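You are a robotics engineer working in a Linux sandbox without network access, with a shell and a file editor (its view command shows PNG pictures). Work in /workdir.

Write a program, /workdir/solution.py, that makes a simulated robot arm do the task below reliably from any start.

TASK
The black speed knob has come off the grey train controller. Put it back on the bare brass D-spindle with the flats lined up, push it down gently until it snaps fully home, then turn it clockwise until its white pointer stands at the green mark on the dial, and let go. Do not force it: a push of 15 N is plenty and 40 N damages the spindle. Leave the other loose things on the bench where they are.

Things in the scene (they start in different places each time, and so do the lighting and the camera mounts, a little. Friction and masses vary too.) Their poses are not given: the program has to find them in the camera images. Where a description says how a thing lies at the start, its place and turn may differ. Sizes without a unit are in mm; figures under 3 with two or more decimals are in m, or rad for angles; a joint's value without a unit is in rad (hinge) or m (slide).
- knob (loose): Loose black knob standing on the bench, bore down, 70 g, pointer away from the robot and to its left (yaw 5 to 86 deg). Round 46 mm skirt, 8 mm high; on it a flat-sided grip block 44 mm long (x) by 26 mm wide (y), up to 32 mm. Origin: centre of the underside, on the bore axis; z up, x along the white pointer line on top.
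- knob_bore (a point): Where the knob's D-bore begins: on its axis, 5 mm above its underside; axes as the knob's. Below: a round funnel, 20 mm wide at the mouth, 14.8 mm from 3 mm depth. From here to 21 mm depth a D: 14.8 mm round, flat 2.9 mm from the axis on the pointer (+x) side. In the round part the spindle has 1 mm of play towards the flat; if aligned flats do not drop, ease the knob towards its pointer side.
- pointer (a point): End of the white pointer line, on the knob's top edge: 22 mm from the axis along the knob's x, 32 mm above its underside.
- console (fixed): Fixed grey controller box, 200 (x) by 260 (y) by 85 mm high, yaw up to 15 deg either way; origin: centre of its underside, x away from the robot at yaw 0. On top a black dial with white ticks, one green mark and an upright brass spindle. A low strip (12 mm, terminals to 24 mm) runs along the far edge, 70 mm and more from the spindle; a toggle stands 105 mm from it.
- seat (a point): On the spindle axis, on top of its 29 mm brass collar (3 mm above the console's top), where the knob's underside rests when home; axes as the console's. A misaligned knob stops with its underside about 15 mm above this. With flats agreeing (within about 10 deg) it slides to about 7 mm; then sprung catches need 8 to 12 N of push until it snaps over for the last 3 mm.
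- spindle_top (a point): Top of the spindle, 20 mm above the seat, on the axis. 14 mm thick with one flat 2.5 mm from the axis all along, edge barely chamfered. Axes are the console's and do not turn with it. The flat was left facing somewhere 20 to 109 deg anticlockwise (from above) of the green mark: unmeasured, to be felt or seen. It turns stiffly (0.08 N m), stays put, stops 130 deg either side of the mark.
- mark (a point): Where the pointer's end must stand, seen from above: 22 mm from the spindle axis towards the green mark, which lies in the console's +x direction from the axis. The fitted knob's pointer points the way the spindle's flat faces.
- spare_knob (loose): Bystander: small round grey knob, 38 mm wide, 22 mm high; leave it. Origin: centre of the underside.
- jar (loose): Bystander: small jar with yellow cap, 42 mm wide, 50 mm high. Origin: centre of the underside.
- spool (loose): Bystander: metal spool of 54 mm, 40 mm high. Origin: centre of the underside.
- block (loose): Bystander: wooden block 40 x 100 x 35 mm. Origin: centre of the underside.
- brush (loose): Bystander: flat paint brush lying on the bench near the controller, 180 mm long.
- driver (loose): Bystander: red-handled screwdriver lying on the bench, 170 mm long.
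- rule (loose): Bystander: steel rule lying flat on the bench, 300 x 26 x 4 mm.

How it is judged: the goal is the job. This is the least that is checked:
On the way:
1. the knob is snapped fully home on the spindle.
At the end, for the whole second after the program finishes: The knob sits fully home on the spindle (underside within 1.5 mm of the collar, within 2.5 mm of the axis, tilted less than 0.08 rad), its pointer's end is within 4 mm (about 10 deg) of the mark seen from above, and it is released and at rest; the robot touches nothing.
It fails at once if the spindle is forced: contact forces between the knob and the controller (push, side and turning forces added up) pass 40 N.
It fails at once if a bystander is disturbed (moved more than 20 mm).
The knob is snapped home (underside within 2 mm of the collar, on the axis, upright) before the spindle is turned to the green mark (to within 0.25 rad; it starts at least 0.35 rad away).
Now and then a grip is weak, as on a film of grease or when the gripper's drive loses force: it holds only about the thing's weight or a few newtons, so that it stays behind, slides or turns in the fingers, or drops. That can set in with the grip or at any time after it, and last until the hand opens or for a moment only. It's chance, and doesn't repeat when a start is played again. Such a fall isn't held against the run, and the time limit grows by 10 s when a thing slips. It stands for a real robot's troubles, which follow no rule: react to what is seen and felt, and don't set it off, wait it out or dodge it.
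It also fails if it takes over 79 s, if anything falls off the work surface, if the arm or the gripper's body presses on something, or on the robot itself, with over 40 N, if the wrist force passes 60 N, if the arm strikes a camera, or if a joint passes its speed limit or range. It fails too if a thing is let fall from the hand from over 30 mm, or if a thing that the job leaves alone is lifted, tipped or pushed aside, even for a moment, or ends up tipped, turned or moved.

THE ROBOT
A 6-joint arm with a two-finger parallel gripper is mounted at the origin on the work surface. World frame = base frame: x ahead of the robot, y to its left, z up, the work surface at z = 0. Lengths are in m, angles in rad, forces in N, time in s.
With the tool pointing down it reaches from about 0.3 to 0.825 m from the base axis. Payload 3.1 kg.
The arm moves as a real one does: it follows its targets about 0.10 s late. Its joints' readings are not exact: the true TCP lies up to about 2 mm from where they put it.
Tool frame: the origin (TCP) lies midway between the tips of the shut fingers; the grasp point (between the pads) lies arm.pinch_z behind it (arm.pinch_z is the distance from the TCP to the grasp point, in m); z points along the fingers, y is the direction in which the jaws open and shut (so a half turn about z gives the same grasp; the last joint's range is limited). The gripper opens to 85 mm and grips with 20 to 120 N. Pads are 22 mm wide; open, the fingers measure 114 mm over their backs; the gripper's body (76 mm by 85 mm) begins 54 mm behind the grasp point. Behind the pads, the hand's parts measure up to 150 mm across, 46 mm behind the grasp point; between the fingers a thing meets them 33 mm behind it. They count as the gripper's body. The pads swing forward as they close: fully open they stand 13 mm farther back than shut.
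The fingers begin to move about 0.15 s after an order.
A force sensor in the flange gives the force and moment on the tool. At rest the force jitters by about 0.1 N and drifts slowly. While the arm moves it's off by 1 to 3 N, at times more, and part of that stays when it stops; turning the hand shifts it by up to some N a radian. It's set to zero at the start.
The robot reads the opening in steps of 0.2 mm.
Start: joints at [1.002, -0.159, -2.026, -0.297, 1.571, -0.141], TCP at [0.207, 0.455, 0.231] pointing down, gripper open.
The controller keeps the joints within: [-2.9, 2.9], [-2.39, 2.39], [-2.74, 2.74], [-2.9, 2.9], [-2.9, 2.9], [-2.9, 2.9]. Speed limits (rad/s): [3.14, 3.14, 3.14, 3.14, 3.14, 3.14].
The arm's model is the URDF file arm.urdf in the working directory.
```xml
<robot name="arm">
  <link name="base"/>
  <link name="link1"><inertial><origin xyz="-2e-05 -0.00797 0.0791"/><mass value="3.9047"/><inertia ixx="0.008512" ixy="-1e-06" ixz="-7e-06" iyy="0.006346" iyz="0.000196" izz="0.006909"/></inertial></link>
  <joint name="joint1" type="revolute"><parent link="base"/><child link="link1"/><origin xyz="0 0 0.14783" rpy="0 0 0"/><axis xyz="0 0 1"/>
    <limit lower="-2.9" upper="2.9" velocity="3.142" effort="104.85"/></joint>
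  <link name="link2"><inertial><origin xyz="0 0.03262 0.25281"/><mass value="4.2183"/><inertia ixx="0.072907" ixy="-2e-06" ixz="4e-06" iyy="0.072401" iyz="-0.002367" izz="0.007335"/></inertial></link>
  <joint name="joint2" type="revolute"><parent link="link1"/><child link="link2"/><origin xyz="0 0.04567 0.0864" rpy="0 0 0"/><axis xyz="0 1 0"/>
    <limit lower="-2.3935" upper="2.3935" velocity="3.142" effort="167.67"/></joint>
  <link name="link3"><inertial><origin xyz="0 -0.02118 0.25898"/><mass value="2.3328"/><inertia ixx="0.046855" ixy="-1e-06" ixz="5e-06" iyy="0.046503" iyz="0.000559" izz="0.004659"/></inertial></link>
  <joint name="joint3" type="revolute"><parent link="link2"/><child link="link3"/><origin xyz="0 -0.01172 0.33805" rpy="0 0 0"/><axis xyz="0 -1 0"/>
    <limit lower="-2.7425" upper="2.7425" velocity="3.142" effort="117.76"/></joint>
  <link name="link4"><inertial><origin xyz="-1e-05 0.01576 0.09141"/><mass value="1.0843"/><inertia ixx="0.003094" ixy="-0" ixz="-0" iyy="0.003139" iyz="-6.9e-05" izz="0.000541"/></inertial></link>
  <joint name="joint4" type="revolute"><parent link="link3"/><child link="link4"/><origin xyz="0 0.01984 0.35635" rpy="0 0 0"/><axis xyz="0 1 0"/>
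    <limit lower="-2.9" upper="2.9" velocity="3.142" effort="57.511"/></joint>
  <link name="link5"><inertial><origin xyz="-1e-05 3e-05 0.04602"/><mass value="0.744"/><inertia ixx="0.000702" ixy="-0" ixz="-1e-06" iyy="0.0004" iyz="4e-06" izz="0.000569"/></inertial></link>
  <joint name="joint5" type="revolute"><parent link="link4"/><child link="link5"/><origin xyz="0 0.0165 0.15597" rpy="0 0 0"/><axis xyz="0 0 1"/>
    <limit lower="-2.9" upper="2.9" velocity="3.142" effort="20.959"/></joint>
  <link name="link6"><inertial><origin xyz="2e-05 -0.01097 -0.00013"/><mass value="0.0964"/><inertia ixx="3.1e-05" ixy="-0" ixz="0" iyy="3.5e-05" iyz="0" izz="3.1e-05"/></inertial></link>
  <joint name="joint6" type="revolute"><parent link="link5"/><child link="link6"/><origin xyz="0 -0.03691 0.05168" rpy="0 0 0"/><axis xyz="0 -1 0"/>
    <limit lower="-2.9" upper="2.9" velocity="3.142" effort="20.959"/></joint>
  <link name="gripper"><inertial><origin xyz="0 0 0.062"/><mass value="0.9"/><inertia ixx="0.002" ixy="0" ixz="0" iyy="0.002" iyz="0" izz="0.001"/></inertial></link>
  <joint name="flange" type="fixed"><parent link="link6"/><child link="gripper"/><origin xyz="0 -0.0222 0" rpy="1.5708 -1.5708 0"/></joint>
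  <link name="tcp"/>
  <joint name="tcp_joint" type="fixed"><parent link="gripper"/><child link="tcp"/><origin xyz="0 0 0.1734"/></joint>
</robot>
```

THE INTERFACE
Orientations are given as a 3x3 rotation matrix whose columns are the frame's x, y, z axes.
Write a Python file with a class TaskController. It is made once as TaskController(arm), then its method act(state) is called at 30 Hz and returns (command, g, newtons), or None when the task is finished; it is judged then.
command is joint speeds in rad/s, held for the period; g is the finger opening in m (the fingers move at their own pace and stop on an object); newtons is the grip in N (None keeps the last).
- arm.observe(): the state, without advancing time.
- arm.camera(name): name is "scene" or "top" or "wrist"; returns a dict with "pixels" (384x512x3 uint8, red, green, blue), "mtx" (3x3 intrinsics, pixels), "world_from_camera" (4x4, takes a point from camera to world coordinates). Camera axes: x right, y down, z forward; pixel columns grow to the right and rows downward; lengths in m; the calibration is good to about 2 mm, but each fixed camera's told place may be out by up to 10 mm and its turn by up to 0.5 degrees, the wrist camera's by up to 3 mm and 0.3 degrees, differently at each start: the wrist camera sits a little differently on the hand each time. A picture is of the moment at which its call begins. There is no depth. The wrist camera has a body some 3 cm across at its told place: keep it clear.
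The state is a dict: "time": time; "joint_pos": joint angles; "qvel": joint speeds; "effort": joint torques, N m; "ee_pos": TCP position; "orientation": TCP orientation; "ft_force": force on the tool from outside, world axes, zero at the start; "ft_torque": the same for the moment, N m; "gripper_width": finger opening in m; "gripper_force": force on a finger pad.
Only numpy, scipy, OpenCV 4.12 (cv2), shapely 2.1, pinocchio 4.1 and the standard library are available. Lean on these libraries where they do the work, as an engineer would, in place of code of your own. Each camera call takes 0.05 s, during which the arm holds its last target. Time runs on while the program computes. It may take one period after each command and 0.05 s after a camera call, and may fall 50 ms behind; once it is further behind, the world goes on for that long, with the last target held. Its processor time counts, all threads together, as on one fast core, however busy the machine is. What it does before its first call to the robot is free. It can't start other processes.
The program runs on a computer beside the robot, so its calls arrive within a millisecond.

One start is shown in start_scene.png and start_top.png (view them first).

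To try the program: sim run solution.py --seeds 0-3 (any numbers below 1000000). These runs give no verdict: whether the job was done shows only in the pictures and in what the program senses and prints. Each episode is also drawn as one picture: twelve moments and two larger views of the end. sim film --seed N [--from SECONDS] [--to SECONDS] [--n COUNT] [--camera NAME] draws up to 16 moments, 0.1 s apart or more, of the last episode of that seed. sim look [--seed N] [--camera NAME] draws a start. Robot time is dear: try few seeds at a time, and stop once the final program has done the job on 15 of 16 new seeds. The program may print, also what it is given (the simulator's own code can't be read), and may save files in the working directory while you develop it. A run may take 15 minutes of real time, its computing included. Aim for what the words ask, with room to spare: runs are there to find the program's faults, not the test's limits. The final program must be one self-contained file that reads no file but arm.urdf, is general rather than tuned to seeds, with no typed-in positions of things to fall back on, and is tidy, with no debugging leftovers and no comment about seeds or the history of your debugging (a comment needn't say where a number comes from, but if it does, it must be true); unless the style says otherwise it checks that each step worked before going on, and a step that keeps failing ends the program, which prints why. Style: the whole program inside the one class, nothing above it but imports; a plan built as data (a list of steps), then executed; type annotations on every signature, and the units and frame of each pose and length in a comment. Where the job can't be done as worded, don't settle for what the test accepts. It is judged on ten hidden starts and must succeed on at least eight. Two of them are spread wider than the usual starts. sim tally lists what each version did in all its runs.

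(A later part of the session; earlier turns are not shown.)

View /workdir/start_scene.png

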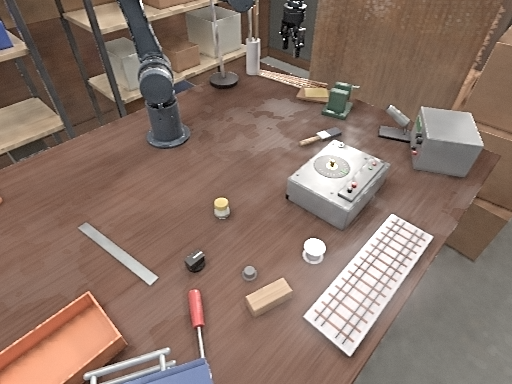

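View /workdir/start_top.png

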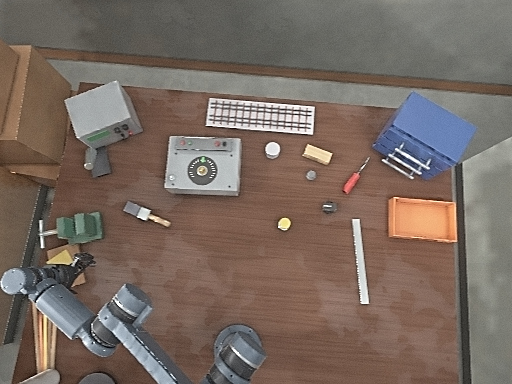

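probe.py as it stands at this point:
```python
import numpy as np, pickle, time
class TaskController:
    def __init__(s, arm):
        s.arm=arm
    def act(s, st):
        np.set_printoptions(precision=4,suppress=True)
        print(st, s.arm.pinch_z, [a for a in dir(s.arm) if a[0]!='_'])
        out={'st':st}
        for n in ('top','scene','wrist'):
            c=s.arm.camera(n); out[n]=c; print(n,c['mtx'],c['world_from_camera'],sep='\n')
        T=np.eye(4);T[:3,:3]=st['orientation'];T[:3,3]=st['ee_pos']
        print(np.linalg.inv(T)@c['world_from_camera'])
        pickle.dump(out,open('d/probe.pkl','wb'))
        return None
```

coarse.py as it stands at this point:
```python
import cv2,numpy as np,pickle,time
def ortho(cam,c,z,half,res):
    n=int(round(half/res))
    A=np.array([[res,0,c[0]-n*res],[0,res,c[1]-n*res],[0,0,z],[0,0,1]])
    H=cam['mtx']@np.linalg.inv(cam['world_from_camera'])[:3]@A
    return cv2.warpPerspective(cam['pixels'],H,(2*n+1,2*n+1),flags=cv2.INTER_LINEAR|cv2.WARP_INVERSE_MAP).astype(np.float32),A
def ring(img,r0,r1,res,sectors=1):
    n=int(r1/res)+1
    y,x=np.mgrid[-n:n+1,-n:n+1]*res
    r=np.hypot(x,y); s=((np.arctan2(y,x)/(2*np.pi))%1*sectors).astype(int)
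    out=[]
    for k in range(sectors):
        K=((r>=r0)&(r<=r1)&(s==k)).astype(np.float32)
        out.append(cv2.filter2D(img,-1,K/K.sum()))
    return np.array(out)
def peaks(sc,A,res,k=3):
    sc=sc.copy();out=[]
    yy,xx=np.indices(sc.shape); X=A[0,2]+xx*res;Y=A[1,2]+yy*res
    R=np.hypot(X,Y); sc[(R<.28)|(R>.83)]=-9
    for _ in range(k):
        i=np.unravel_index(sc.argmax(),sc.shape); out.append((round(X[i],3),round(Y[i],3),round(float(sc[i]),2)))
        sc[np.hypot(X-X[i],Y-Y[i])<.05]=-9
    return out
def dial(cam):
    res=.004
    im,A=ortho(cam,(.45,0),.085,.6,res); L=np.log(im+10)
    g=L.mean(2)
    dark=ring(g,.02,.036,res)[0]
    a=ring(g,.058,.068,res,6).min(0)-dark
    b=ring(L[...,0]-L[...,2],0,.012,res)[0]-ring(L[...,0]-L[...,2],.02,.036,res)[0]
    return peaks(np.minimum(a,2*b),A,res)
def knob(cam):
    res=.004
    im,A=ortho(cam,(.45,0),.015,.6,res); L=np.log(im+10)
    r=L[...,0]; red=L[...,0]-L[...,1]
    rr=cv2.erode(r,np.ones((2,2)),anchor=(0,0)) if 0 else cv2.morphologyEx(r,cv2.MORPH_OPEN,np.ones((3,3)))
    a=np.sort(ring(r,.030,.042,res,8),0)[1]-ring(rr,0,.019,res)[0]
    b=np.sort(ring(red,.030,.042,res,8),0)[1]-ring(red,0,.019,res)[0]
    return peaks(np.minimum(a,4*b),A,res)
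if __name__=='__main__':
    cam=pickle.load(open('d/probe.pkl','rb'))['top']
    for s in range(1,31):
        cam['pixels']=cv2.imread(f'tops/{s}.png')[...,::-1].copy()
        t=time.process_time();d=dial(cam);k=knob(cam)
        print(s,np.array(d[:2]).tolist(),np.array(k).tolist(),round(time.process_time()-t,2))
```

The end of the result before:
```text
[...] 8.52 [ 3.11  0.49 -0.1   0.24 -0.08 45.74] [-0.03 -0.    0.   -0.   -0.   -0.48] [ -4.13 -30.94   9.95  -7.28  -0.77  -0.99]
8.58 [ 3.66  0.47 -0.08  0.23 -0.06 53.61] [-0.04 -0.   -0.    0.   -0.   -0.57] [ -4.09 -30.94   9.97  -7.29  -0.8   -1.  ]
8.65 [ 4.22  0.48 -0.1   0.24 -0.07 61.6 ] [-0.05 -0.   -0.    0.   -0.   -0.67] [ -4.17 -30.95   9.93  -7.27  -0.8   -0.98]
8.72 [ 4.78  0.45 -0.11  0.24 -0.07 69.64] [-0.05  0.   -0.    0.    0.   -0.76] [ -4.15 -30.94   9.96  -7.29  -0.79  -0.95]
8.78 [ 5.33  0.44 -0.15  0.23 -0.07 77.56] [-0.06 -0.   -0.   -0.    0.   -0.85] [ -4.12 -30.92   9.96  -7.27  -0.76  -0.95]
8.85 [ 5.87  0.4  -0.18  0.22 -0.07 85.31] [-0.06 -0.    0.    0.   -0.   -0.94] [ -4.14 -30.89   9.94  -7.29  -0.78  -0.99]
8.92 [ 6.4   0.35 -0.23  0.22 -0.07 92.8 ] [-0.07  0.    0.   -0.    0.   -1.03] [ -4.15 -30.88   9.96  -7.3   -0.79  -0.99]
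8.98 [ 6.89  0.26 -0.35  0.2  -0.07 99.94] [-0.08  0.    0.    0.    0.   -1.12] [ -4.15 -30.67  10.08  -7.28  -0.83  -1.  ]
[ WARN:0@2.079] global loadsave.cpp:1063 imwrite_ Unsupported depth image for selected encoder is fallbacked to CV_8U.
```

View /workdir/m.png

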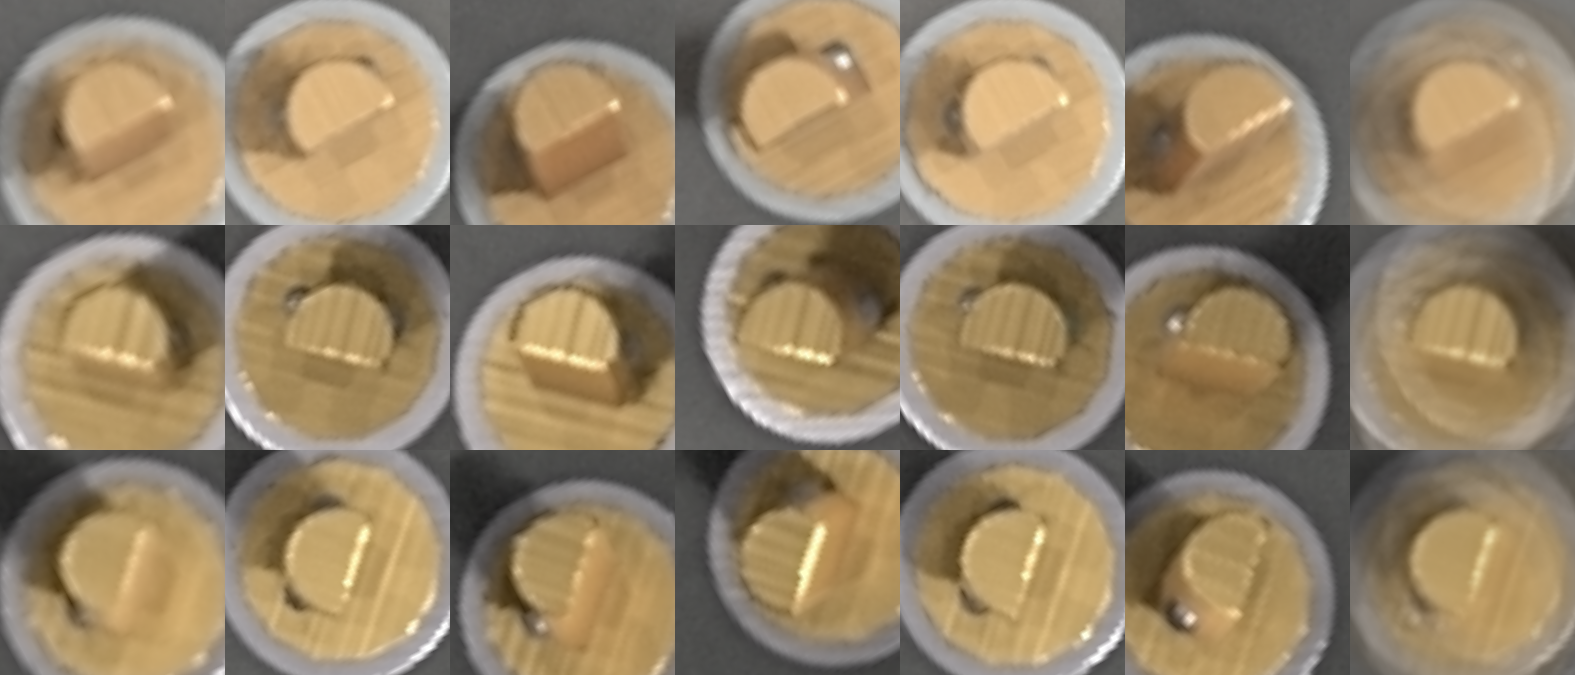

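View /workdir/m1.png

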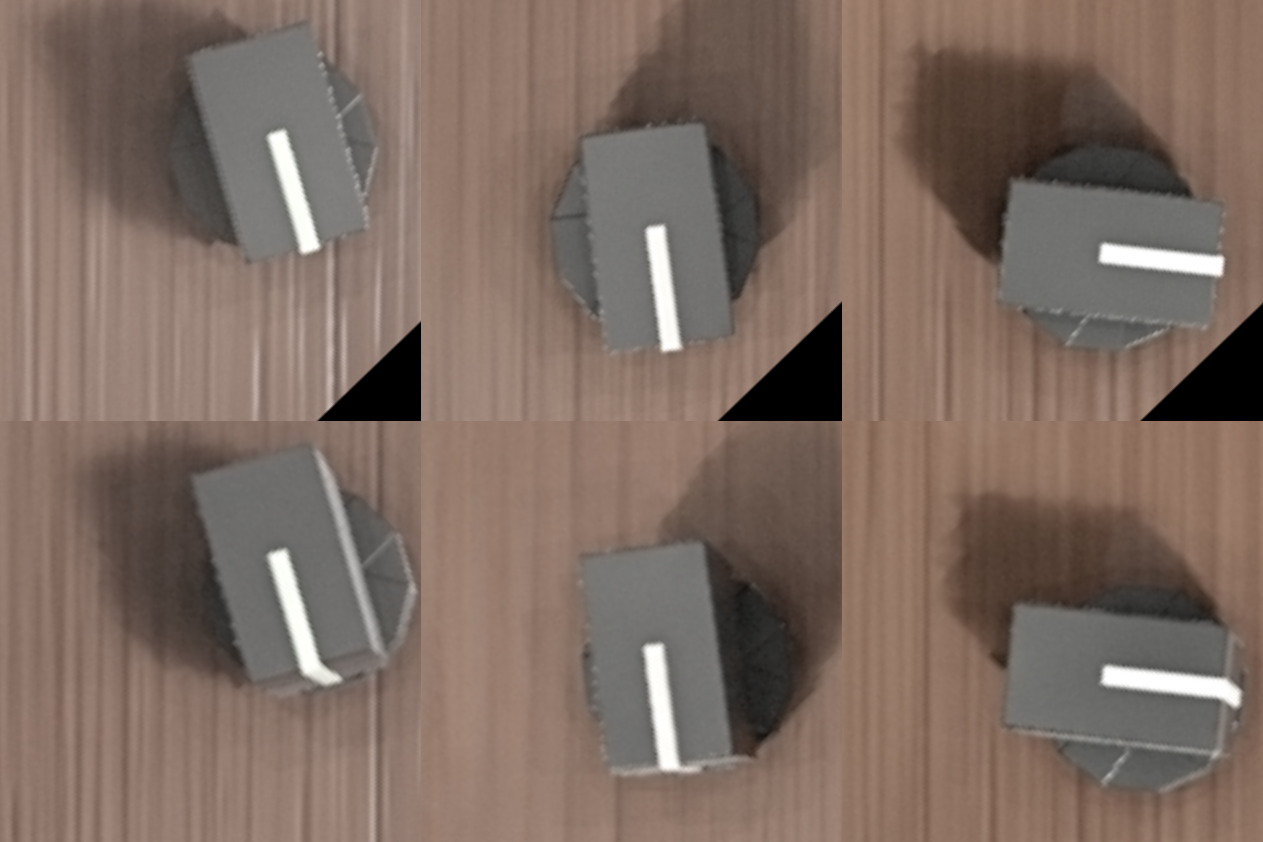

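```bash
cd /workdir; cat > solution.py <<'E'
from __future__ import annotations

from collections.abc import Callable, Generator
from typing import Any, NamedTuple

import cv2
import numpy as np
import pinocchio as pin
from scipy.ndimage import gaussian_filter1d, map_coordinates
from scipy.optimize import least_squares


class TaskController:
    """Fits the speed knob on its D-spindle and turns it to the green mark.

    Lengths are in m, angles in rad, forces in N and times in s. Everything is in the world
    frame unless a comment says otherwise. A pose is [x, y, z, yaw]: that of the hand is its TCP,
    pointing down, with the yaw of the tool's x axis; that of the knob is the centre of its
    underside, with the yaw of its pointer. Actions are generators that yield joint speeds.
    """

    Action = Generator[np.ndarray, None, Any]
    Shot = dict[str, np.ndarray]

    class Step(NamedTuple):
        name: str
        action: Callable[[], TaskController.Action]
        on_failure: str  # the step at which the plan resumes if this one fails
        tries: int

    class Failure(Exception):
        """A step's check failed; `resume` names a step that overrides the plan's choice."""

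        def __init__(self, reason: str, resume: str | None = None) -> None:
            super().__init__(reason)
            self.resume = resume

    PERIOD = 1 / 30  # s
    JOINT_SPEED = 2.4  # rad/s
    JOINT_RANGE = 2.85  # rad, either way, for the last joint
    REACH = (0.28, 0.83)  # m from the base axis

    DIAL_Z = 0.085  # m above the bench
    SEAT_Z = 0.088  # m above the bench
    SPINDLE_Z = 0.108  # m above the bench
    SPINDLE_RADIUS = 0.007  # m
    FLAT_OFFSET = 0.0025  # m from the spindle axis
    FLAT_RANGE = (np.radians(8), np.radians(128))  # rad anticlockwise of the mark, with margin
    KNOB_HEIGHT = 0.032  # m
    BLOCK_WIDTH = 0.026  # m, knob y
    LINE_START = -0.0022  # m, knob x of the pointer line's inner end
    BLOCKED_HEIGHT = 0.015  # m, knob above the seat when the flats disagree
    CATCH_HEIGHT = 0.007  # m, knob above the seat when it meets the catches

    GRIP_HEIGHT = 0.011  # m, TCP above the knob's underside
    OPENING = 0.046  # m, narrow so that the fingers keep clear of the knob's neighbours
    GRIP_FORCE = 50.0  # N
    TRAVEL_Z = 0.145  # m, TCP height at which a held knob clears everything on its way
    VIEW_HEIGHT = 0.045  # m, TCP above the surface being looked at
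    FEEL_FORCE = 3.0  # N
    PUSH_FORCE = 15.0  # N
    FORCE_LIMIT = 26.0  # N at the wrist

    def __init__(self, arm: Any) -> None:
        cv2.setNumThreads(1)
        self.model = pin.buildModelFromUrdf("arm.urdf")
        self.data = self.model.createData()
        self.tcp = self.model.getFrameId("tcp")
        self.arm = arm
        self.state: dict[str, Any] = {}
        self.joints = np.zeros(6)  # rad, the joint targets sent so far
        self.target = np.zeros(4)  # hand pose last asked for
        self.opening = self.OPENING  # m
        self.camera_place = np.zeros(3)  # m, tool frame: the wrist camera's told place
        self.camera_error = np.zeros(3)  # m, tool frame: told place minus true place
        self.force_swing = np.zeros(2)  # N, tool x and y: sensor offset that turns with the hand
        self.force_zero = np.zeros(3)  # N
        self.spindle = np.zeros(2)  # m, xy of the axis
        self.mark_yaw = 0.0  # rad
        self.flat_yaw = 0.0  # rad
        self.knob = np.zeros(4)  # knob pose when last seen or set down
        self.held = np.zeros(4)  # knob pose in the hand: see _in_hand
        self.plan = [
            self.Step("find dial", self._find_dial, "find dial", 3),
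            self.Step("survey dial", self._survey_dial, "survey dial", 2),
            self.Step("find knob", self._find_knob, "find knob", 3),
            self.Step("pick knob", self._pick_knob, "find knob", 4),
            self.Step("carry knob", self._carry_knob, "find knob", 3),
            self.Step("mate flats", self._mate_flats, "find knob", 3),
            self.Step("press home", self._press_home, "regrip", 3),
            self.Step("regrip", self._regrip, "find knob", 4),
            self.Step("turn to mark", self._turn_to_mark, "regrip", 4),
            self.Step("let go", self._let_go, "regrip", 3),
        ]
        self.program = self._execute()

    def act(self, state: dict[str, Any]) -> tuple[np.ndarray, float, float] | None:
        self.state = state
        speeds = next(self.program, None)
        return None if speeds is None else (speeds, self.opening, self.GRIP_FORCE)

    def _execute(self) -> Action:
        """Runs the plan, going back to a failed step's fallback until its tries are spent."""
        for _ in range(12):  # the servos settle, after which their targets equal the readings
            yield np.zeros(6)
        self.joints, self.target = np.array(self.state["joint_pos"]), self._hand()
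        names = [step.name for step in self.plan]
        failures = dict.fromkeys(names, 0)
        index = 0
        while index < len(self.plan):
            step = self.plan[index]
            try:
                yield from step.action()
                index += 1
            except self.Failure as failure:
                failures[step.name] += 1
                print(f"{self.state['time']:.1f} s: '{step.name}' failed: {failure}")
                if failures[step.name] >= step.tries:
                    print(f"Giving up: '{step.name}' failed {step.tries} times.")
                    return
                index = names.index(failure.resume or step.on_failure)
        print(f"{self.state['time']:.1f} s: the knob is home and points at the mark.")

    # ---- Steps ----

    def _find_dial(self) -> Action:
        """Finds the dial roughly, in the top camera."""
        yield from self._wait(0.1)
        places = self._spot_dial(self.arm.camera("top"))
        if not places:
            raise self.Failure("the top camera shows no dial")
        self.spindle = places[0]

    def _survey_dial(self) -> Action:
        """Measures the spindle, the mark and the flat from several hand yaws.

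        The same views calibrate the wrist camera's place and the force sensor's offset.
        """
        told = np.linalg.inv(self._tool()) @ self.arm.camera("wrist")["world_from_camera"]
        self.camera_place, self.camera_error = told[:3, 3], np.zeros(3)
        views = [(1.2, 0.02), (1.9, 0.055), (1.1, 0.055), (0.3, 0.055), (-0.1, 0.01)]  # yaw, standoff
        shots, marks, sight_rows, sights, force_rows, forces = [], [], [], [], [], []
        for yaw, standoff in views:
            yield from self._travel(self._view_pose(self.spindle, self.DIAL_Z, yaw, standoff))
            yield from self._wait(0.2)
            forces.append((yield from self._average_force())[:2])
            turn = self._tool()[:2, :2]
            force_rows.append(np.c_[np.eye(2), turn])
            shot = self._wrist_shot()
            dial = self._measure_dial(shot, self.spindle)
            if dial is None:
                continue
            self.spindle, mark = dial
            ray = shot["world_from_camera"][:3, 3] - np.r_[self.spindle, self.DIAL_Z]
            sight_rows.append(np.c_[np.eye(2), turn, ray[:2] / ray[2]])
            sights.append(self.spindle)
            shots.append(shot)
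            marks.append(mark)
        if len(shots) < 3:
            raise self.Failure("the wrist camera cannot make out the dial")
        rows = np.vstack(sight_rows + [0.03 * np.eye(5)[2:]])  # weak prior: no camera error
        values = np.r_[np.concatenate(sights), np.zeros(3)]
        fit = np.linalg.lstsq(rows, values, rcond=None)[0]
        if np.abs(rows @ fit - values).max() > 0.001:
            raise self.Failure("the views of the dial disagree")
        self.spindle, self.camera_error = fit[:2], fit[2:]
        self.force_swing = np.linalg.lstsq(np.vstack(force_rows), np.concatenate(forces), rcond=None)[0][2:]
        self.mark_yaw = float(np.median(marks))
        self.flat_yaw = self._measure_flat([self._corrected(shot) for shot in shots])

    def _find_knob(self) -> Action:
        """Finds the knob, on the bench or, after a drop, on the controller."""
        yield from self._release()
        for place, height in self._knob_candidates():
            yaw = float(np.arctan2(place[1], place[0])) + 0.8
            for standoff in (0.01, 0.05):
                yield from self._travel(self._view_pose(place, height + self.KNOB_HEIGHT, yaw, standoff))
                yield from self._wait(0.2)
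                knob = self._measure_knob(self._wrist_shot(), place, height, 0.06)
                if knob is not None:
                    self.knob = knob
                    return
        raise self.Failure("no upright knob in sight")

    def _knob_candidates(self) -> list[tuple[np.ndarray, float]]:
        return [(place, 0.0) for place in self._spot_knob(self.arm.camera("top"), 0.0)]

    def _pick_knob(self) -> Action:
        """Grips the block's flat sides, lifts a little and checks that the knob came along."""
        grip = self.knob + [0, 0, self.GRIP_HEIGHT, 0]
        yield from self._travel(grip + [0, 0, 0.034, 0])
        yield from self._move(grip + [0, 0, 0.008, 0], 0.12)
        yield from self._settle(grip)
        yield from self._close()
        self.held = self._in_hand()
        yield from self._move(grip + [0, 0, 0.015, 0], 0.1)
        yield from self._wait(0.1)
        try:
            self._check_hold()
        except self.Failure:
            yield from self._move(grip, 0.1)
            raise

    def _carry_knob(self) -> Action:
        """Brings the knob just above the spindle, with its pointer the way the flat faces."""
        yield from self._travel(self._hand_for(self.flat_yaw, 0.03))
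        self._check_hold()

    def _mate_flats(self) -> Action:
        yield from self._settle(self._hand_for(self.flat_yaw, 0.023))
        yield from self._zero_force()
        yield from self._lower(self.FEEL_FORCE, 0.002)
        print("mate height", self._height())
        if self._height() > 0.011:
            yield from self._move(self.target + [0, 0, .02, 0])
            raise self.Failure("blocked")

    def _press_home(self) -> Action:
        yield from self._lower(self.PUSH_FORCE, -0.007)
        print("press height", self._height())
        yield from self._comply(0.6)
        if self._height() > 0.003:
            raise self.Failure("not home")

    def _regrip(self) -> Action:
        """Lets go and grips again, centred on the spindle, so that turning needs one joint only."""
        yield from self._open()
        self.knob = self._seated_knob()
        yield from self._settle(np.r_[self.spindle, self.SEAT_Z + self.GRIP_HEIGHT + 0.002, self.knob[3]])
        yield from self._zero_force()
        yield from self._close()

    def _turn_to_mark(self) -> Action:
        turn = self.mark_yaw - self._seated_knob()[3]
        yield from self._comply(abs(turn) / 0.5 + 0.4, turn)
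        yield from self._comply(0.3)
        print("turn err", np.degrees(self._seated_knob()[3] - self.mark_yaw))

    def _let_go(self) -> Action:
        yield from self._release()
        yield from self._wait(0.2)
        self.knob = self._seated_knob()
        print("final", (self.knob[:2] - self.spindle) * 1e3, np.degrees(self.knob[3] - self.mark_yaw))

    # ---- The knob in the hand ----

    def _seated_knob(self) -> np.ndarray:
        knob = self._measure_knob(self._wrist_shot(), self.spindle, self.SEAT_Z, 0.035)
        if knob is None:
            raise self.Failure("the knob is not on the spindle")
        return knob

    def _in_hand(self) -> np.ndarray:
        """Knob pose less hand pose, xy in axes turned by the hand's yaw, as the camera sees it."""
        hand = self._hand()
        knob = self._measure_knob(self._wrist_shot(), hand[:2], hand[2] - self.GRIP_HEIGHT, 0.035)
        if knob is None:
            raise self.Failure("the knob is not in the hand")
        offset = knob - hand
        offset[:2] = self._rotation(-hand[3]) @ offset[:2]
        return offset

    def _check_hold(self) -> None:
        shift = self._in_hand() - self.held
        print("hold", self.held * 1e3, shift * 1e3)
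        if np.hypot(*shift[:2]) > 0.0015 or abs(shift[3]) > 0.06:
            raise self.Failure("the knob has slipped in the fingers")

    def _hand_for(self, yaw: float, height: float) -> np.ndarray:
        """Hand pose that holds the knob on the spindle axis, `height` m above the seat."""
        return np.r_[self.spindle, self.SEAT_Z + height + self.GRIP_HEIGHT, yaw - self.held[3]]

    def _height(self) -> float:
        """Height in m of the held knob's underside above the seat."""
        return float(self._hand()[2] - self.GRIP_HEIGHT - self.SEAT_Z)

    def _close(self) -> Action:
        self.opening = 0.0
        yield from self._await_fingers()
        if abs(self.state["gripper_width"] - self.BLOCK_WIDTH) > 0.004:
            raise self.Failure("the fingers did not close on the knob's flat sides")

    def _open(self) -> Action:
        if self.opening != self.OPENING:
            self.opening = self.OPENING
            yield from self._await_fingers()

    def _release(self) -> Action:
        """Opens the hand and lifts it clear."""
        yield from self._open()
        if self.target[2] < self.TRAVEL_Z:
            yield from self._move(np.r_[self.target[:2], self.TRAVEL_Z, self.target[3]])

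    def _await_fingers(self) -> Action:
        yield from self._wait(0.3)
        for _ in range(12):
            width = self.state["gripper_width"]
            yield from self._wait(0.1)
            if abs(self.state["gripper_width"] - width) < 0.0003:
                return

    # ---- Force control ----

    def _force(self) -> np.ndarray:
        """Contact force on the hand."""
        swing = np.r_[self._tool()[:2, :2] @ self.force_swing, 0.0]
        return self.state["ft_force"] - swing - self.force_zero

    def _average_force(self) -> Action:
        """Returns the raw force reading, averaged while the arm holds still."""
        readings = []
        for _ in range(5):
            yield from self._step(self.target)
            readings.append(self.state["ft_force"])
        return np.mean(readings, axis=0)

    def _zero_force(self) -> Action:
        raw = yield from self._average_force()
        self.force_zero = raw - np.r_[self._tool()[:2, :2] @ self.force_swing, 0.0]

    def _yield_step(self, push: float, turn: float = 0.0, speed: float = 0.012) -> Action:
        """One period of pressing down with `push` N while giving way to side forces."""
        force = self._force()
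        side = np.hypot(*force[:2])
        give = force[:2] * max(side - 1.0, 0.0) / max(side, 1.0)  # N, beyond the sensor's drift
        velocity = np.r_[0.0004 * give, np.clip(0.0006 * (force[2] - push), -speed, speed)]  # m/s
        yield from self._step(self.target + np.r_[velocity * self.PERIOD, turn])

    def _lower(self, push: float, floor: float) -> Action:
        for _ in range(240):
            force = self._force()
            if force[2] >= push or self._height() < floor or np.linalg.norm(force) > self.FORCE_LIMIT:
                return
            yield from self._yield_step(push + 7.0)

    def _comply(self, duration: float, turn: float = 0.0) -> Action:
        ticks = int(duration / self.PERIOD)
        for part in np.diff(0.5 - 0.5 * np.cos(np.linspace(0, np.pi, ticks + 1))):
            yield from self._yield_step(0.0, turn * part)

    # ---- Motion ----

    @staticmethod
    def _rotation(yaw: float) -> np.ndarray:
        return np.array([[np.cos(yaw), -np.sin(yaw)], [np.sin(yaw), np.cos(yaw)]])

    def _tool(self) -> np.ndarray:
        """World-from-tool transform, as read from the joints."""
        return pin.SE3(np.array(self.state["orientation"]), np.array(self.state["ee_pos"])).homogeneous

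    def _hand(self) -> np.ndarray:
        """Hand pose, as read from the joints."""
        tool = self._tool()
        return np.r_[tool[:3, 3], np.arctan2(tool[1, 0], tool[0, 0])]

    def _step(self, pose: np.ndarray, boost: np.ndarray | float = 0.0) -> Action:
        """One period of steering the joint targets to the hand pose `pose` + `boost`."""
        self.target = pose
        goal = pose + boost
        rotation = pin.rpy.rpyToMatrix(np.pi, 0.0, goal[3])
        joints = self.joints.copy()
        for _ in range(3):
            jacobian = pin.computeFrameJacobian(self.model, self.data, joints, self.tcp, pin.LOCAL_WORLD_ALIGNED)
            tool = pin.updateFramePlacement(self.model, self.data, self.tcp)
            error = np.r_[goal[:3] - tool.translation, pin.log3(rotation @ tool.rotation.T)]
            joints += np.linalg.solve(jacobian, error)
        speeds = (joints - self.joints) / self.PERIOD
        speeds /= max(1.0, np.abs(speeds).max() / self.JOINT_SPEED)
        self.joints += speeds * self.PERIOD
        yield speeds

    def _wait(self, duration: float) -> Action:
        for _ in range(round(duration / self.PERIOD)):
            yield from self._step(self.target)

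    def _move(self, pose: np.ndarray, speed: float = 0.45) -> Action:
        """Minimum-jerk straight move to a hand pose, at no more than `speed` m/s."""
        start = self.target
        length, turn = np.linalg.norm((pose - start)[:3]), abs(pose[3] - start[3])
        duration = max(1.875 * length / speed, np.sqrt(4.0 * length), turn, 0.2)
        for u in np.linspace(0, 1, int(duration / self.PERIOD) + 2)[1:]:
            yield from self._step(start + (pose - start) * u**3 * (10 - 15 * u + 6 * u * u))

    def _travel(self, pose: np.ndarray) -> Action:
        """Moves to a hand pose, by way of the travel height if it is far."""
        if np.hypot(*(pose - self.target)[:2]) > 0.13:
            for end in (self.target, pose):
                if end[2] < self.TRAVEL_Z - 0.016:
                    yield from self._move(np.r_[end[:2], self.TRAVEL_Z, end[3]])
        yield from self._move(pose)

    def _settle(self, pose: np.ndarray) -> Action:
        """Moves to a hand pose and overcomes the joints' stiction until the readings agree."""
        yield from self._move(pose, 0.1)
        yield from self._wait(0.2)
        boost = np.zeros(4)
        for _ in range(45):
            error = pose - self._hand()
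            if np.linalg.norm(error[:3]) < 0.0003:
                break
            boost += 0.4 * (1.5 * error - boost)
            yield from self._step(pose, boost)
        print("settle", _, error * 1e3)

    # ---- Vision ----

    def _view_pose(self, place: np.ndarray, z: float, yaw: float, standoff: float) -> np.ndarray:
        """Hand pose that puts the wrist camera over `place` (xy), `standoff` m along tool x."""
        offset = np.array([standoff - self.camera_place[0], self.camera_place[1]])
        return np.r_[place + self._rotation(yaw) @ offset, z + self.VIEW_HEIGHT, yaw]

    def _wrist_shot(self) -> Shot:
        shot = dict(self.arm.camera("wrist"), tool=self._tool())
        return self._corrected(shot)

    def _corrected(self, shot: Shot) -> Shot:
        """The wrist picture with the camera's calibrated place instead of its told one."""
        pose = shot["world_from_camera"].copy()
        pose[:3, 3] -= shot["tool"][:3, :3] @ self.camera_error
        return dict(shot, world_from_camera=pose)

    @staticmethod
    def _rectify(shot: Shot, centre: np.ndarray, z: float, half: float, pitch: float) -> np.ndarray:
        """Map of the plane at height `z`, `half` m to each side of `centre` (xy), `pitch` m a pixel.

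        Columns run along world x and rows along world y.
        """
        n = round(half / pitch)
        plane = np.array([[pitch, 0, centre[0] - n * pitch], [0, pitch, centre[1] - n * pitch], [0, 0, z], [0, 0, 1]])
        homography = shot["mtx"] @ np.linalg.inv(shot["world_from_camera"])[:3] @ plane
        flags = cv2.INTER_LINEAR | cv2.WARP_INVERSE_MAP
        return cv2.warpPerspective(shot["pixels"].astype(np.float32), homography, (2 * n + 1, 2 * n + 1), flags=flags)

    @staticmethod
    def _sample(image: np.ndarray, points: np.ndarray, pitch: float) -> np.ndarray:
        """A map's values at `points` (..., xy), in m from its centre."""
        pixels = points / pitch + image.shape[0] // 2
        return map_coordinates(image, [pixels[..., 1], pixels[..., 0]], order=1, mode="nearest")

    @staticmethod
    def _ring_means(image: np.ndarray, inner: float, outer: float, pitch: float, sectors: int = 1) -> np.ndarray:
        """For every pixel of a map, the mean over each sector of a ring (radii in m) around it."""
        n = int(outer / pitch) + 1
        y, x = np.mgrid[-n : n + 1, -n : n + 1] * pitch
        ring = (np.hypot(x, y) >= inner) & (np.hypot(x, y) <= outer)
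        sector = (np.arctan2(y, x) / (2 * np.pi) % 1 * sectors).astype(int)
        kernels = [(ring & (sector == k)).astype(np.float32) for k in range(sectors)]
        return np.array([cv2.filter2D(image, -1, kernel / kernel.sum()) for kernel in kernels])

    def _workspace_map(self, shot: Shot, z: float, pitch: float) -> tuple[np.ndarray, np.ndarray]:
        """Log-colour map of the plane at height `z` ahead of the robot, and each pixel's xy."""
        centre = np.array([self.REACH[1] / 2, 0.0])
        image = self._rectify(shot, centre, z, 0.6, pitch)
        rows, columns = np.indices(image.shape[:2]) - image.shape[0] // 2
        return np.log(image + 10), centre + np.dstack([columns, rows]) * pitch

    def _peaks(self, score: np.ndarray, places: np.ndarray, least: float) -> list[np.ndarray]:
        """Up to three separate places (xy) within reach that score over `least`, best first."""
        radius = np.linalg.norm(places, axis=2)
        score = np.where((radius > self.REACH[0]) & (radius < self.REACH[1]) & (places[..., 0] > 0), score, -np.inf)
        found: list[np.ndarray] = []
        while len(found) < 3 and score.max() > least:
            found.append(places.reshape(-1, 2)[score.argmax()])
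            self.scores = getattr(self, "scores", []) + [round(float(score.max()), 2)]
            score[np.linalg.norm(places - found[-1], axis=2) < 0.05] = -np.inf
        return found

    def _spot_dial(self, shot: Shot) -> list[np.ndarray]:
        """Places (xy) of dark discs with a brass centre and a light surround."""
        pitch = 0.004
        colour, places = self._workspace_map(shot, self.DIAL_Z, pitch)
        light, warm = colour.mean(axis=2), colour[..., 0] - colour[..., 2]
        surround = self._ring_means(light, 0.058, 0.068, pitch, 6).min(axis=0)
        dark = surround - self._ring_means(light, 0.02, 0.036, pitch)[0]
        brass = self._ring_means(warm, 0, 0.012, pitch)[0] - self._ring_means(warm, 0.02, 0.036, pitch)[0]
        return self._peaks(np.minimum(dark, 2 * brass), places, 0.1)

    def _spot_knob(self, shot: Shot, z: float) -> list[np.ndarray]:
        """Places (xy) of knob-sized, dark, colourless patches with bench wood all round them."""
        pitch = 0.004
        colour, places = self._workspace_map(shot, z + self.KNOB_HEIGHT / 2, pitch)
        red, warm = colour[..., 0], colour[..., 0] - colour[..., 1]
        unlined = cv2.morphologyEx(red, cv2.MORPH_OPEN, np.ones((3, 3)))
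        red_round = np.sort(self._ring_means(red, 0.03, 0.042, pitch, 8), axis=0)
        warm_round = np.sort(self._ring_means(warm, 0.03, 0.042, pitch, 8), axis=0)
        dark = red_round[2] - self._ring_means(unlined, 0, 0.019, pitch)[0]
        grey = warm_round[1] - 1.5 * np.abs(self._ring_means(warm, 0, 0.015, pitch)[0])
        clutter = np.maximum(red_round[6] - red_round[2] - 0.25, 0)
        return self._peaks(np.minimum(dark, 3 * grey) - clutter, places, 0.05)

    def _measure_dial(self, shot: Shot, guess: np.ndarray) -> tuple[np.ndarray, float] | None:
        """Centre (xy) of the dial near `guess`, from its rim, and the yaw of its green mark."""
        pitch = 0.001
        image = self._rectify(shot, guess, self.DIAL_Z, 0.045, pitch)
        brass = np.minimum(image[..., 0], image[..., 1]) - image[..., 2]
        peak = cv2.minMaxLoc(self._ring_means(brass, 0, 0.014, pitch)[0])[3]
        centre = guess + (np.array(peak) - image.shape[0] // 2) * pitch

        pitch = 0.0005
        image = self._rectify(shot, centre, self.DIAL_Z, 0.066, pitch)
        angles, radii = np.linspace(0, 2 * np.pi, 120, endpoint=False), np.arange(0.047, 0.061, 0.0001)
        rays = np.c_[np.cos(angles), np.sin(angles)]
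        profiles = self._sample(image.mean(axis=2), rays[:, None] * radii[:, None], pitch)
        edge = radii[gaussian_filter1d(profiles, 6, order=1).argmax(axis=1)]
        rim = rays * edge[:, None]
        fit = least_squares(
            lambda circle: np.linalg.norm(rim - circle[:2], axis=1) - circle[2],
            [0.0, 0.0, np.median(edge)], loss="cauchy", f_scale=0.0003,
        )
        rows, columns = np.nonzero(image[..., 1] - np.maximum(image[..., 0], image[..., 2]) > 20)
        green = (np.c_[columns, rows] - image.shape[0] // 2) * pitch - fit.x[:2]
        green = green[np.linalg.norm(green, axis=1) < fit.x[2]]
        if np.mean(np.abs(fit.fun) < 0.0005) < 0.6 or len(green) * pitch**2 < 50e-6:
            return None
        return centre + fit.x[:2], float(np.arctan2(green[:, 1].mean(), green[:, 0].mean()))

    def _measure_flat(self, shots: list[Shot]) -> float:
        """Yaw that the flat faces: where the spindle's top shows a straight edge in all views."""
        pitch = 0.0002
        yaws = self.mark_yaw + np.arange(*self.FLAT_RANGE, np.radians(1))
        across, along = np.meshgrid(self.FLAT_OFFSET + np.linspace(-0.0012, 0.0012, 13), np.linspace(-0.0055, 0.0055, 23))
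        strips = np.array([np.dstack([across, along]) @ self._rotation(yaw).T for yaw in yaws])
        score = np.zeros(len(yaws))
        for shot in shots:
            image = self._rectify(shot, self.spindle, self.SPINDLE_Z, 0.01, pitch)
            values = self._sample(np.log(image[..., 1] + 10), strips, pitch)
            slope = np.diff(values, axis=2).mean(axis=1)
            score += np.sqrt(np.mean(slope**2, axis=1))
        self.fs = score
        return float(yaws[gaussian_filter1d(score, 2).argmax()])

    def _measure_knob(self, shot: Shot, guess: np.ndarray, z: float, half: float) -> np.ndarray | None:
        """Pose of an upright knob with its underside at height `z`, within `half` m of `guess` (xy)."""
        pitch = 0.0005
        image = self._rectify(shot, guess, z + self.KNOB_HEIGHT, half + 0.012, pitch)
        white = image.min(axis=2)
        ground = cv2.morphologyEx(white, cv2.MORPH_OPEN, np.ones((15, 15)))
        stripes = cv2.morphologyEx((white > 1.3 * ground + 15).astype(np.uint8), cv2.MORPH_OPEN, np.ones((4, 4)))
        count, labels, stats, _ = cv2.connectedComponentsWithStats(stripes)
        best, best_score = None, 0.25
        for label in range(1, count):
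            if not 50e-6 < stats[label, cv2.CC_STAT_AREA] * pitch**2 < 300e-6:
                continue
            points = (np.argwhere(labels == label)[:, ::-1] - white.shape[0] // 2) * pitch
            axis = cv2.fitLine(points.astype(np.float32), cv2.DIST_HUBER, 0.002, 1e-4, 0.01).ravel()[:2]
            for direction in (axis, -axis):
                end = points[np.argsort(points @ direction)[:20]].mean(axis=0)
                yaw = float(np.arctan2(direction[1], direction[0]))
                line = self._fit_line(white, end - self.LINE_START * direction, yaw, pitch)
                score = -1.0 if line is None else self._knob_likeness(image, *line, pitch)
                if score > best_score:
                    best, best_score = np.r_[guess + line[0], z, line[1]], score
        self.ks = best_score
        return best

    def _fit_line(self, white: np.ndarray, origin: np.ndarray, yaw: float, pitch: float) -> tuple[np.ndarray, float] | None:
        """Refines the knob's axis (xy, m from the map's centre) and yaw on its pointer line."""
        xs, ys = np.arange(-0.008, 0.017, 0.00025), np.linspace(-0.005, 0.005, 41)  # m, knob frame
        grid = np.dstack(np.meshgrid(xs, ys))
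        body = xs > 0.001
        for _ in range(3):
            patch = self._sample(white, origin + grid @ self._rotation(yaw).T, pitch)
            half_bright = np.mean(np.percentile(patch[:, body], [20, 85]))
            weights = np.maximum(patch[:, body] - half_bright, 0)
            lit = weights.sum(axis=0) > 0
            if lit.mean() < 0.8:
                return None
            slope, offset = np.polyfit(xs[body][lit], ys @ weights[:, lit] / weights[:, lit].sum(axis=0), 1)
            spine = patch[np.abs(ys - offset).argmin()]
            start = xs[gaussian_filter1d(spine, 2, order=1)[xs < 0.004].argmax()]
            origin = origin + self._rotation(yaw) @ [start - self.LINE_START, offset]
            yaw += float(np.arctan(slope))
        return origin, yaw

    def _knob_likeness(self, image: np.ndarray, origin: np.ndarray, yaw: float, pitch: float) -> float:
        """Log contrast of the pointer line against the block's top, less that top's colour and mottle."""
        block = np.dstack(np.meshgrid(np.linspace(-0.017, 0.017, 18), np.linspace(-0.009, 0.009, 7))).reshape(-1, 2)
        block = block[(np.abs(block[:, 1]) > 0.004) | (block[:, 0] < -0.006)]  # m, knob frame
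        line = np.c_[np.linspace(0, 0.018, 10), np.zeros(10)]  # m, knob frame
        points = origin + np.r_[line, block] @ self._rotation(yaw).T
        values = np.log(10 + np.array([self._sample(image[..., c], points, pitch) for c in range(3)]))
        bright, top = values[:, : len(line)], values[:, len(line) :]
        contrast = np.percentile(bright.min(axis=0), 20) - np.percentile(top.max(axis=0), 80)
        return float(contrast - 3 * np.percentile(np.abs(top[0] - top[2]), 80))
E
cat > t1.py <<'E'
import pickle,glob,cv2,numpy as np,time
from solution import TaskController as T
np.set_printoptions(precision=3,suppress=True,linewidth=200)
c=T(None)
cam=pickle.load(open('d/probe.pkl','rb'))['top']
for s in range(1,31):
    cam['pixels']=cv2.imread(f'tops/{s}.png')[...,::-1].copy(); c.scores=[]
    print(s,np.array(c._spot_knob(cam,0)).ravel(),c.scores)
for i,f in enumerate(sorted(glob.glob('d/run_*'))[:3]):
    log,sh=pickle.load(open(f,'rb'))
    top=sh[0][2]; D=c._spot_dial(top)[0];K=c._spot_knob(top,0)[0]
    shots=[]
    for t,s,cam in sh:
        t0=time.process_time()
        if t[0]=='d':
            o=c._measure_dial(cam,D); 
            if o is None: print(t,None);continue
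            c.spindle,c.mark_yaw=o; print(t,o[0]*1e3,np.degrees([o[1],c._measure_flat([cam])]),c.fs[::8]*100,time.process_time()-t0)
        if t[0]=='k': print(t,c._measure_knob(cam,K,0,.06)*[1e3,1e3,1,57.3],c.ks,time.process_time()-t0)
for st,q,p in log[:12]: print(st['time'],st['joint_pos'])
E
python t1.py
```

```text
1 [ 0.523 -0.064  0.455 -0.268  0.255  0.576] [0.32, 0.1, 0.08]
2 [ 0.647 -0.184  0.179  0.596  0.475 -0.14 ] [0.35, 0.08, 0.07]
3 [ 0.527 -0.168] [0.37]
4 [ 0.535 -0.276  0.323  0.6    0.451 -0.128] [0.31, 0.19, 0.11]
5 [ 0.459 -0.188  0.543  0.6    0.475 -0.096] [0.3, 0.12, 0.11]
6 [ 0.455 -0.244] [0.26]
7 [ 0.335  0.6    0.495 -0.232  0.443 -0.152] [0.44, 0.35, 0.11]
8 [ 0.543  0.6    0.455 -0.196] [0.37, 0.18]
9 [ 0.543 -0.16   0.247  0.6  ] [0.32, 0.11]
10 [ 0.559 -0.244] [0.26]
11 [ 0.563 -0.2    0.311  0.596  0.639 -0.132] [0.41, 0.14, 0.11]
12 [ 0.551 -0.276  0.479 -0.096  0.559  0.6  ] [0.38, 0.2, 0.12]
13 [ 0.495 -0.208  0.627 -0.204  0.267  0.596] [0.39, 0.1, 0.08]
14 [ 0.575 -0.104  0.483 -0.112] [0.23, 0.07]
15 [ 0.547 -0.216  0.475 -0.104] [0.27, 0.08]
16 [ 0.487 -0.348  0.331  0.6    0.571 -0.232] [0.35, 0.21, 0.16]
17 [ 0.519 -0.176  0.455 -0.324] [0.27, 0.07]
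18 [ 0.571 -0.316  0.439 -0.152  0.307  0.596] [0.39, 0.09, 0.06]
19 [ 0.467 -0.212  0.467 -0.096] [0.33, 0.1]
20 [ 0.655 -0.112] [0.37]
21 [ 0.483 -0.28   0.507  0.6    0.639 -0.188] [0.3, 0.1, 0.06]
22 [ 0.643 -0.116] [0.33]
23 [ 0.579 -0.112] [0.33]
24 [ 0.479 -0.352  0.263  0.596] [0.36, 0.05]
25 [ 0.543 -0.16   0.491 -0.108  0.015  0.464] [0.31, 0.08, 0.07]
26 [ 0.499 -0.2  ] [0.21]
27 [ 0.383 -0.196] [0.34]
28 [ 0.355 -0.332  0.303  0.6    0.463  0.44 ] [0.41, 0.14, 0.06]
29 [ 0.471 -0.18 ] [0.18]
30 [ 0.519 -0.28   0.435 -0.072  0.263  0.6  ] [0.34, 0.13, 0.12]
d0 [449.262 245.282] [12.846 61.846] [0.602 0.755 0.813 1.089 1.667 2.06  1.818 1.424 1.126 0.907 0.737 0.687 0.545 0.441 0.379] 0.03973290100000071
d1 [449.264 245.333] [12.924 60.924] [0.362 0.504 0.574 0.718 1.193 1.876 1.274 0.93  0.75  0.645 0.525 0.463 0.406 0.351 0.359] 0.03326354899999906
d2 [449.483 245.143] [12.622 60.622] [0.526 0.655 0.854 0.99  2.074 2.878 2.306 1.758 1.321 1.029 0.885 0.841 0.854 0.612 0.502] 0.030532388999999327
d3 [451.416 247.731] [13.135 59.135] [0.33  0.43  0.605 0.965 1.728 2.31  1.282 0.839 0.716 0.685 0.636 0.796 1.008 0.733 0.622] 0.03168026899999887
d4 [451.409 248.092] [13.602 60.602] [0.346 0.471 0.563 0.83  1.36  1.634 1.233 0.996 0.848 0.685 0.599 0.58  0.497 0.506 0.448] 0.03370747900000026
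d5 [451.311 243.263] [12.592 59.592] [0.381 0.438 0.79  1.341 3.09  3.885 2.592 1.649 1.061 0.709 0.505 0.49  0.55  0.494 0.487] 0.032028719999999566
k0 [531.802 -77.762   0.     73.677] 0.6343512535095215 0.026648978999999073
k1 [531.765 -77.656   0.     73.461] 0.564492404460907 0.02562055099999938
k2 [531.966 -77.883   0.     73.641] 0.678605854511261 0.02541259999999923
d0 [510.498 280.278] [ -3.293 103.707] [1.092 1.824 1.535 0.9   0.482 0.52  0.409 0.509 0.628 0.844 1.396 2.486 4.053 3.787 2.461] 0.02751254000000003
d1 [510.652 280.512] [ -3.138 103.862] [0.928 1.385 1.011 0.773 0.449 0.452 0.615 0.693 0.723 0.981 1.582 2.397 4.616 3.96  2.133] 0.02932433099999976
d2 [510.685 279.989] [ -3.439 103.561] [0.875 1.844 1.437 0.858 0.808 0.779 0.787 0.813 0.943 1.1   1.612 3.303 6.568 6.152 3.111] 0.02596938900000012
d3 [508.956 280.351] [ -3.173 103.827] [1.034 1.609 1.253 0.814 0.584 0.586 0.492 0.499 0.343 0.936 1.996 3.088 4.331 4.008 2.081] 0.029076350000000417
d4 [509.434 280.385] [ -2.915 103.085] [1.12  1.642 0.968 0.584 0.525 0.417 0.522 0.566 0.771 1.08  1.819 2.882 5.464 4.562 2.612] 0.02722319000000084
d5 [511.261 281.251] [ -3.432 105.568] [0.303 0.731 0.717 0.466 0.337 0.678 0.522 0.505 0.461 0.663 0.882 0.916 1.656 1.808 0.834] 0.027938560000000834
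k0 [ 478.913 -266.969    0.      82.533] 0.6525131464004517 0.022336811000000623
k1 [ 478.952 -266.538    0.      82.372] 0.6073246002197266 0.022380379999999533
k2 [ 478.573 -267.178    0.      82.378] 0.6270428895950317 0.022576600000000724
d0 [502.949 283.383] [-6.109 17.891] [0.888 1.801 2.453 1.742 0.701 0.327 0.322 0.264 0.232 0.365 0.484 0.369 0.337 0.243 0.228] 0.02617691999999927
d1 [502.856 283.073] [-6. 18.] [1.52  3.582 5.8   3.365 1.592 1.113 0.918 0.676 0.649 0.689 0.844 0.638 0.64  0.661 0.565] 0.026666999999999774
d2 [503.056 283.428] [-6.235 16.765] [0.909 1.836 2.338 1.504 0.614 0.483 0.585 0.584 0.554 0.535 0.358 0.325 0.487 0.524 0.208] 0.026563469999999256
d3 [502.531 279.446] [-5.761 17.239] [2.748 5.919 7.757 4.414 1.878 0.894 0.818 0.703 0.807 0.665 0.907 0.678 0.928 1.377 0.942] 0.0270736799999991
d4 [502.03  279.944] [-5.723 17.277] [1.708 3.477 5.43  3.143 1.455 0.968 0.763 0.785 0.623 0.637 0.613 0.696 0.571 0.503 0.274] 0.025494450000000057
d5 [500.235 284.288] [-6.283 16.717] [0.725 1.882 2.433 1.715 0.857 0.411 0.401 0.33  0.209 0.194 0.309 0.258 0.338 0.414 0.663] 0.02899105000000013
k0 [ 449.911 -198.899    0.       6.506] 0.7855011820793152 0.022200960000001047
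k1 [ 449.845 -199.235    0.       6.415] 0.7049273252487183 0.022118759999999682
k2 [ 450.282 -198.995    0.       6.343] 0.7237299084663391 0.022060829999999143
0.0 [ 1.002 -0.158 -2.033 -0.289  1.574 -0.141]
0.1333 [ 1.002 -0.159 -2.033 -0.289  1.574 -0.141]
0.1667 [ 1.002 -0.16  -2.034 -0.293  1.574 -0.141]
0.2 [ 1.002 -0.162 -2.038 -0.3    1.573 -0.141]
0.2333 [ 1.002 -0.164 -2.04  -0.306  1.572 -0.141]
0.2667 [ 1.002 -0.166 -2.041 -0.31   1.571 -0.141]
0.3 [ 1.002 -0.166 -2.042 -0.312  1.57  -0.141]
0.3333 [ 1.002 -0.167 -2.043 -0.313  1.57  -0.141]
0.3667 [ 1.001 -0.168 -2.044 -0.315  1.57  -0.144]
0.4 [ 1.    -0.169 -2.045 -0.316  1.569 -0.147]
0.4333 [ 0.996 -0.17  -2.047 -0.317  1.57  -0.152]
0.4667 [ 0.989 -0.172 -2.049 -0.318  1.569 -0.158]
```

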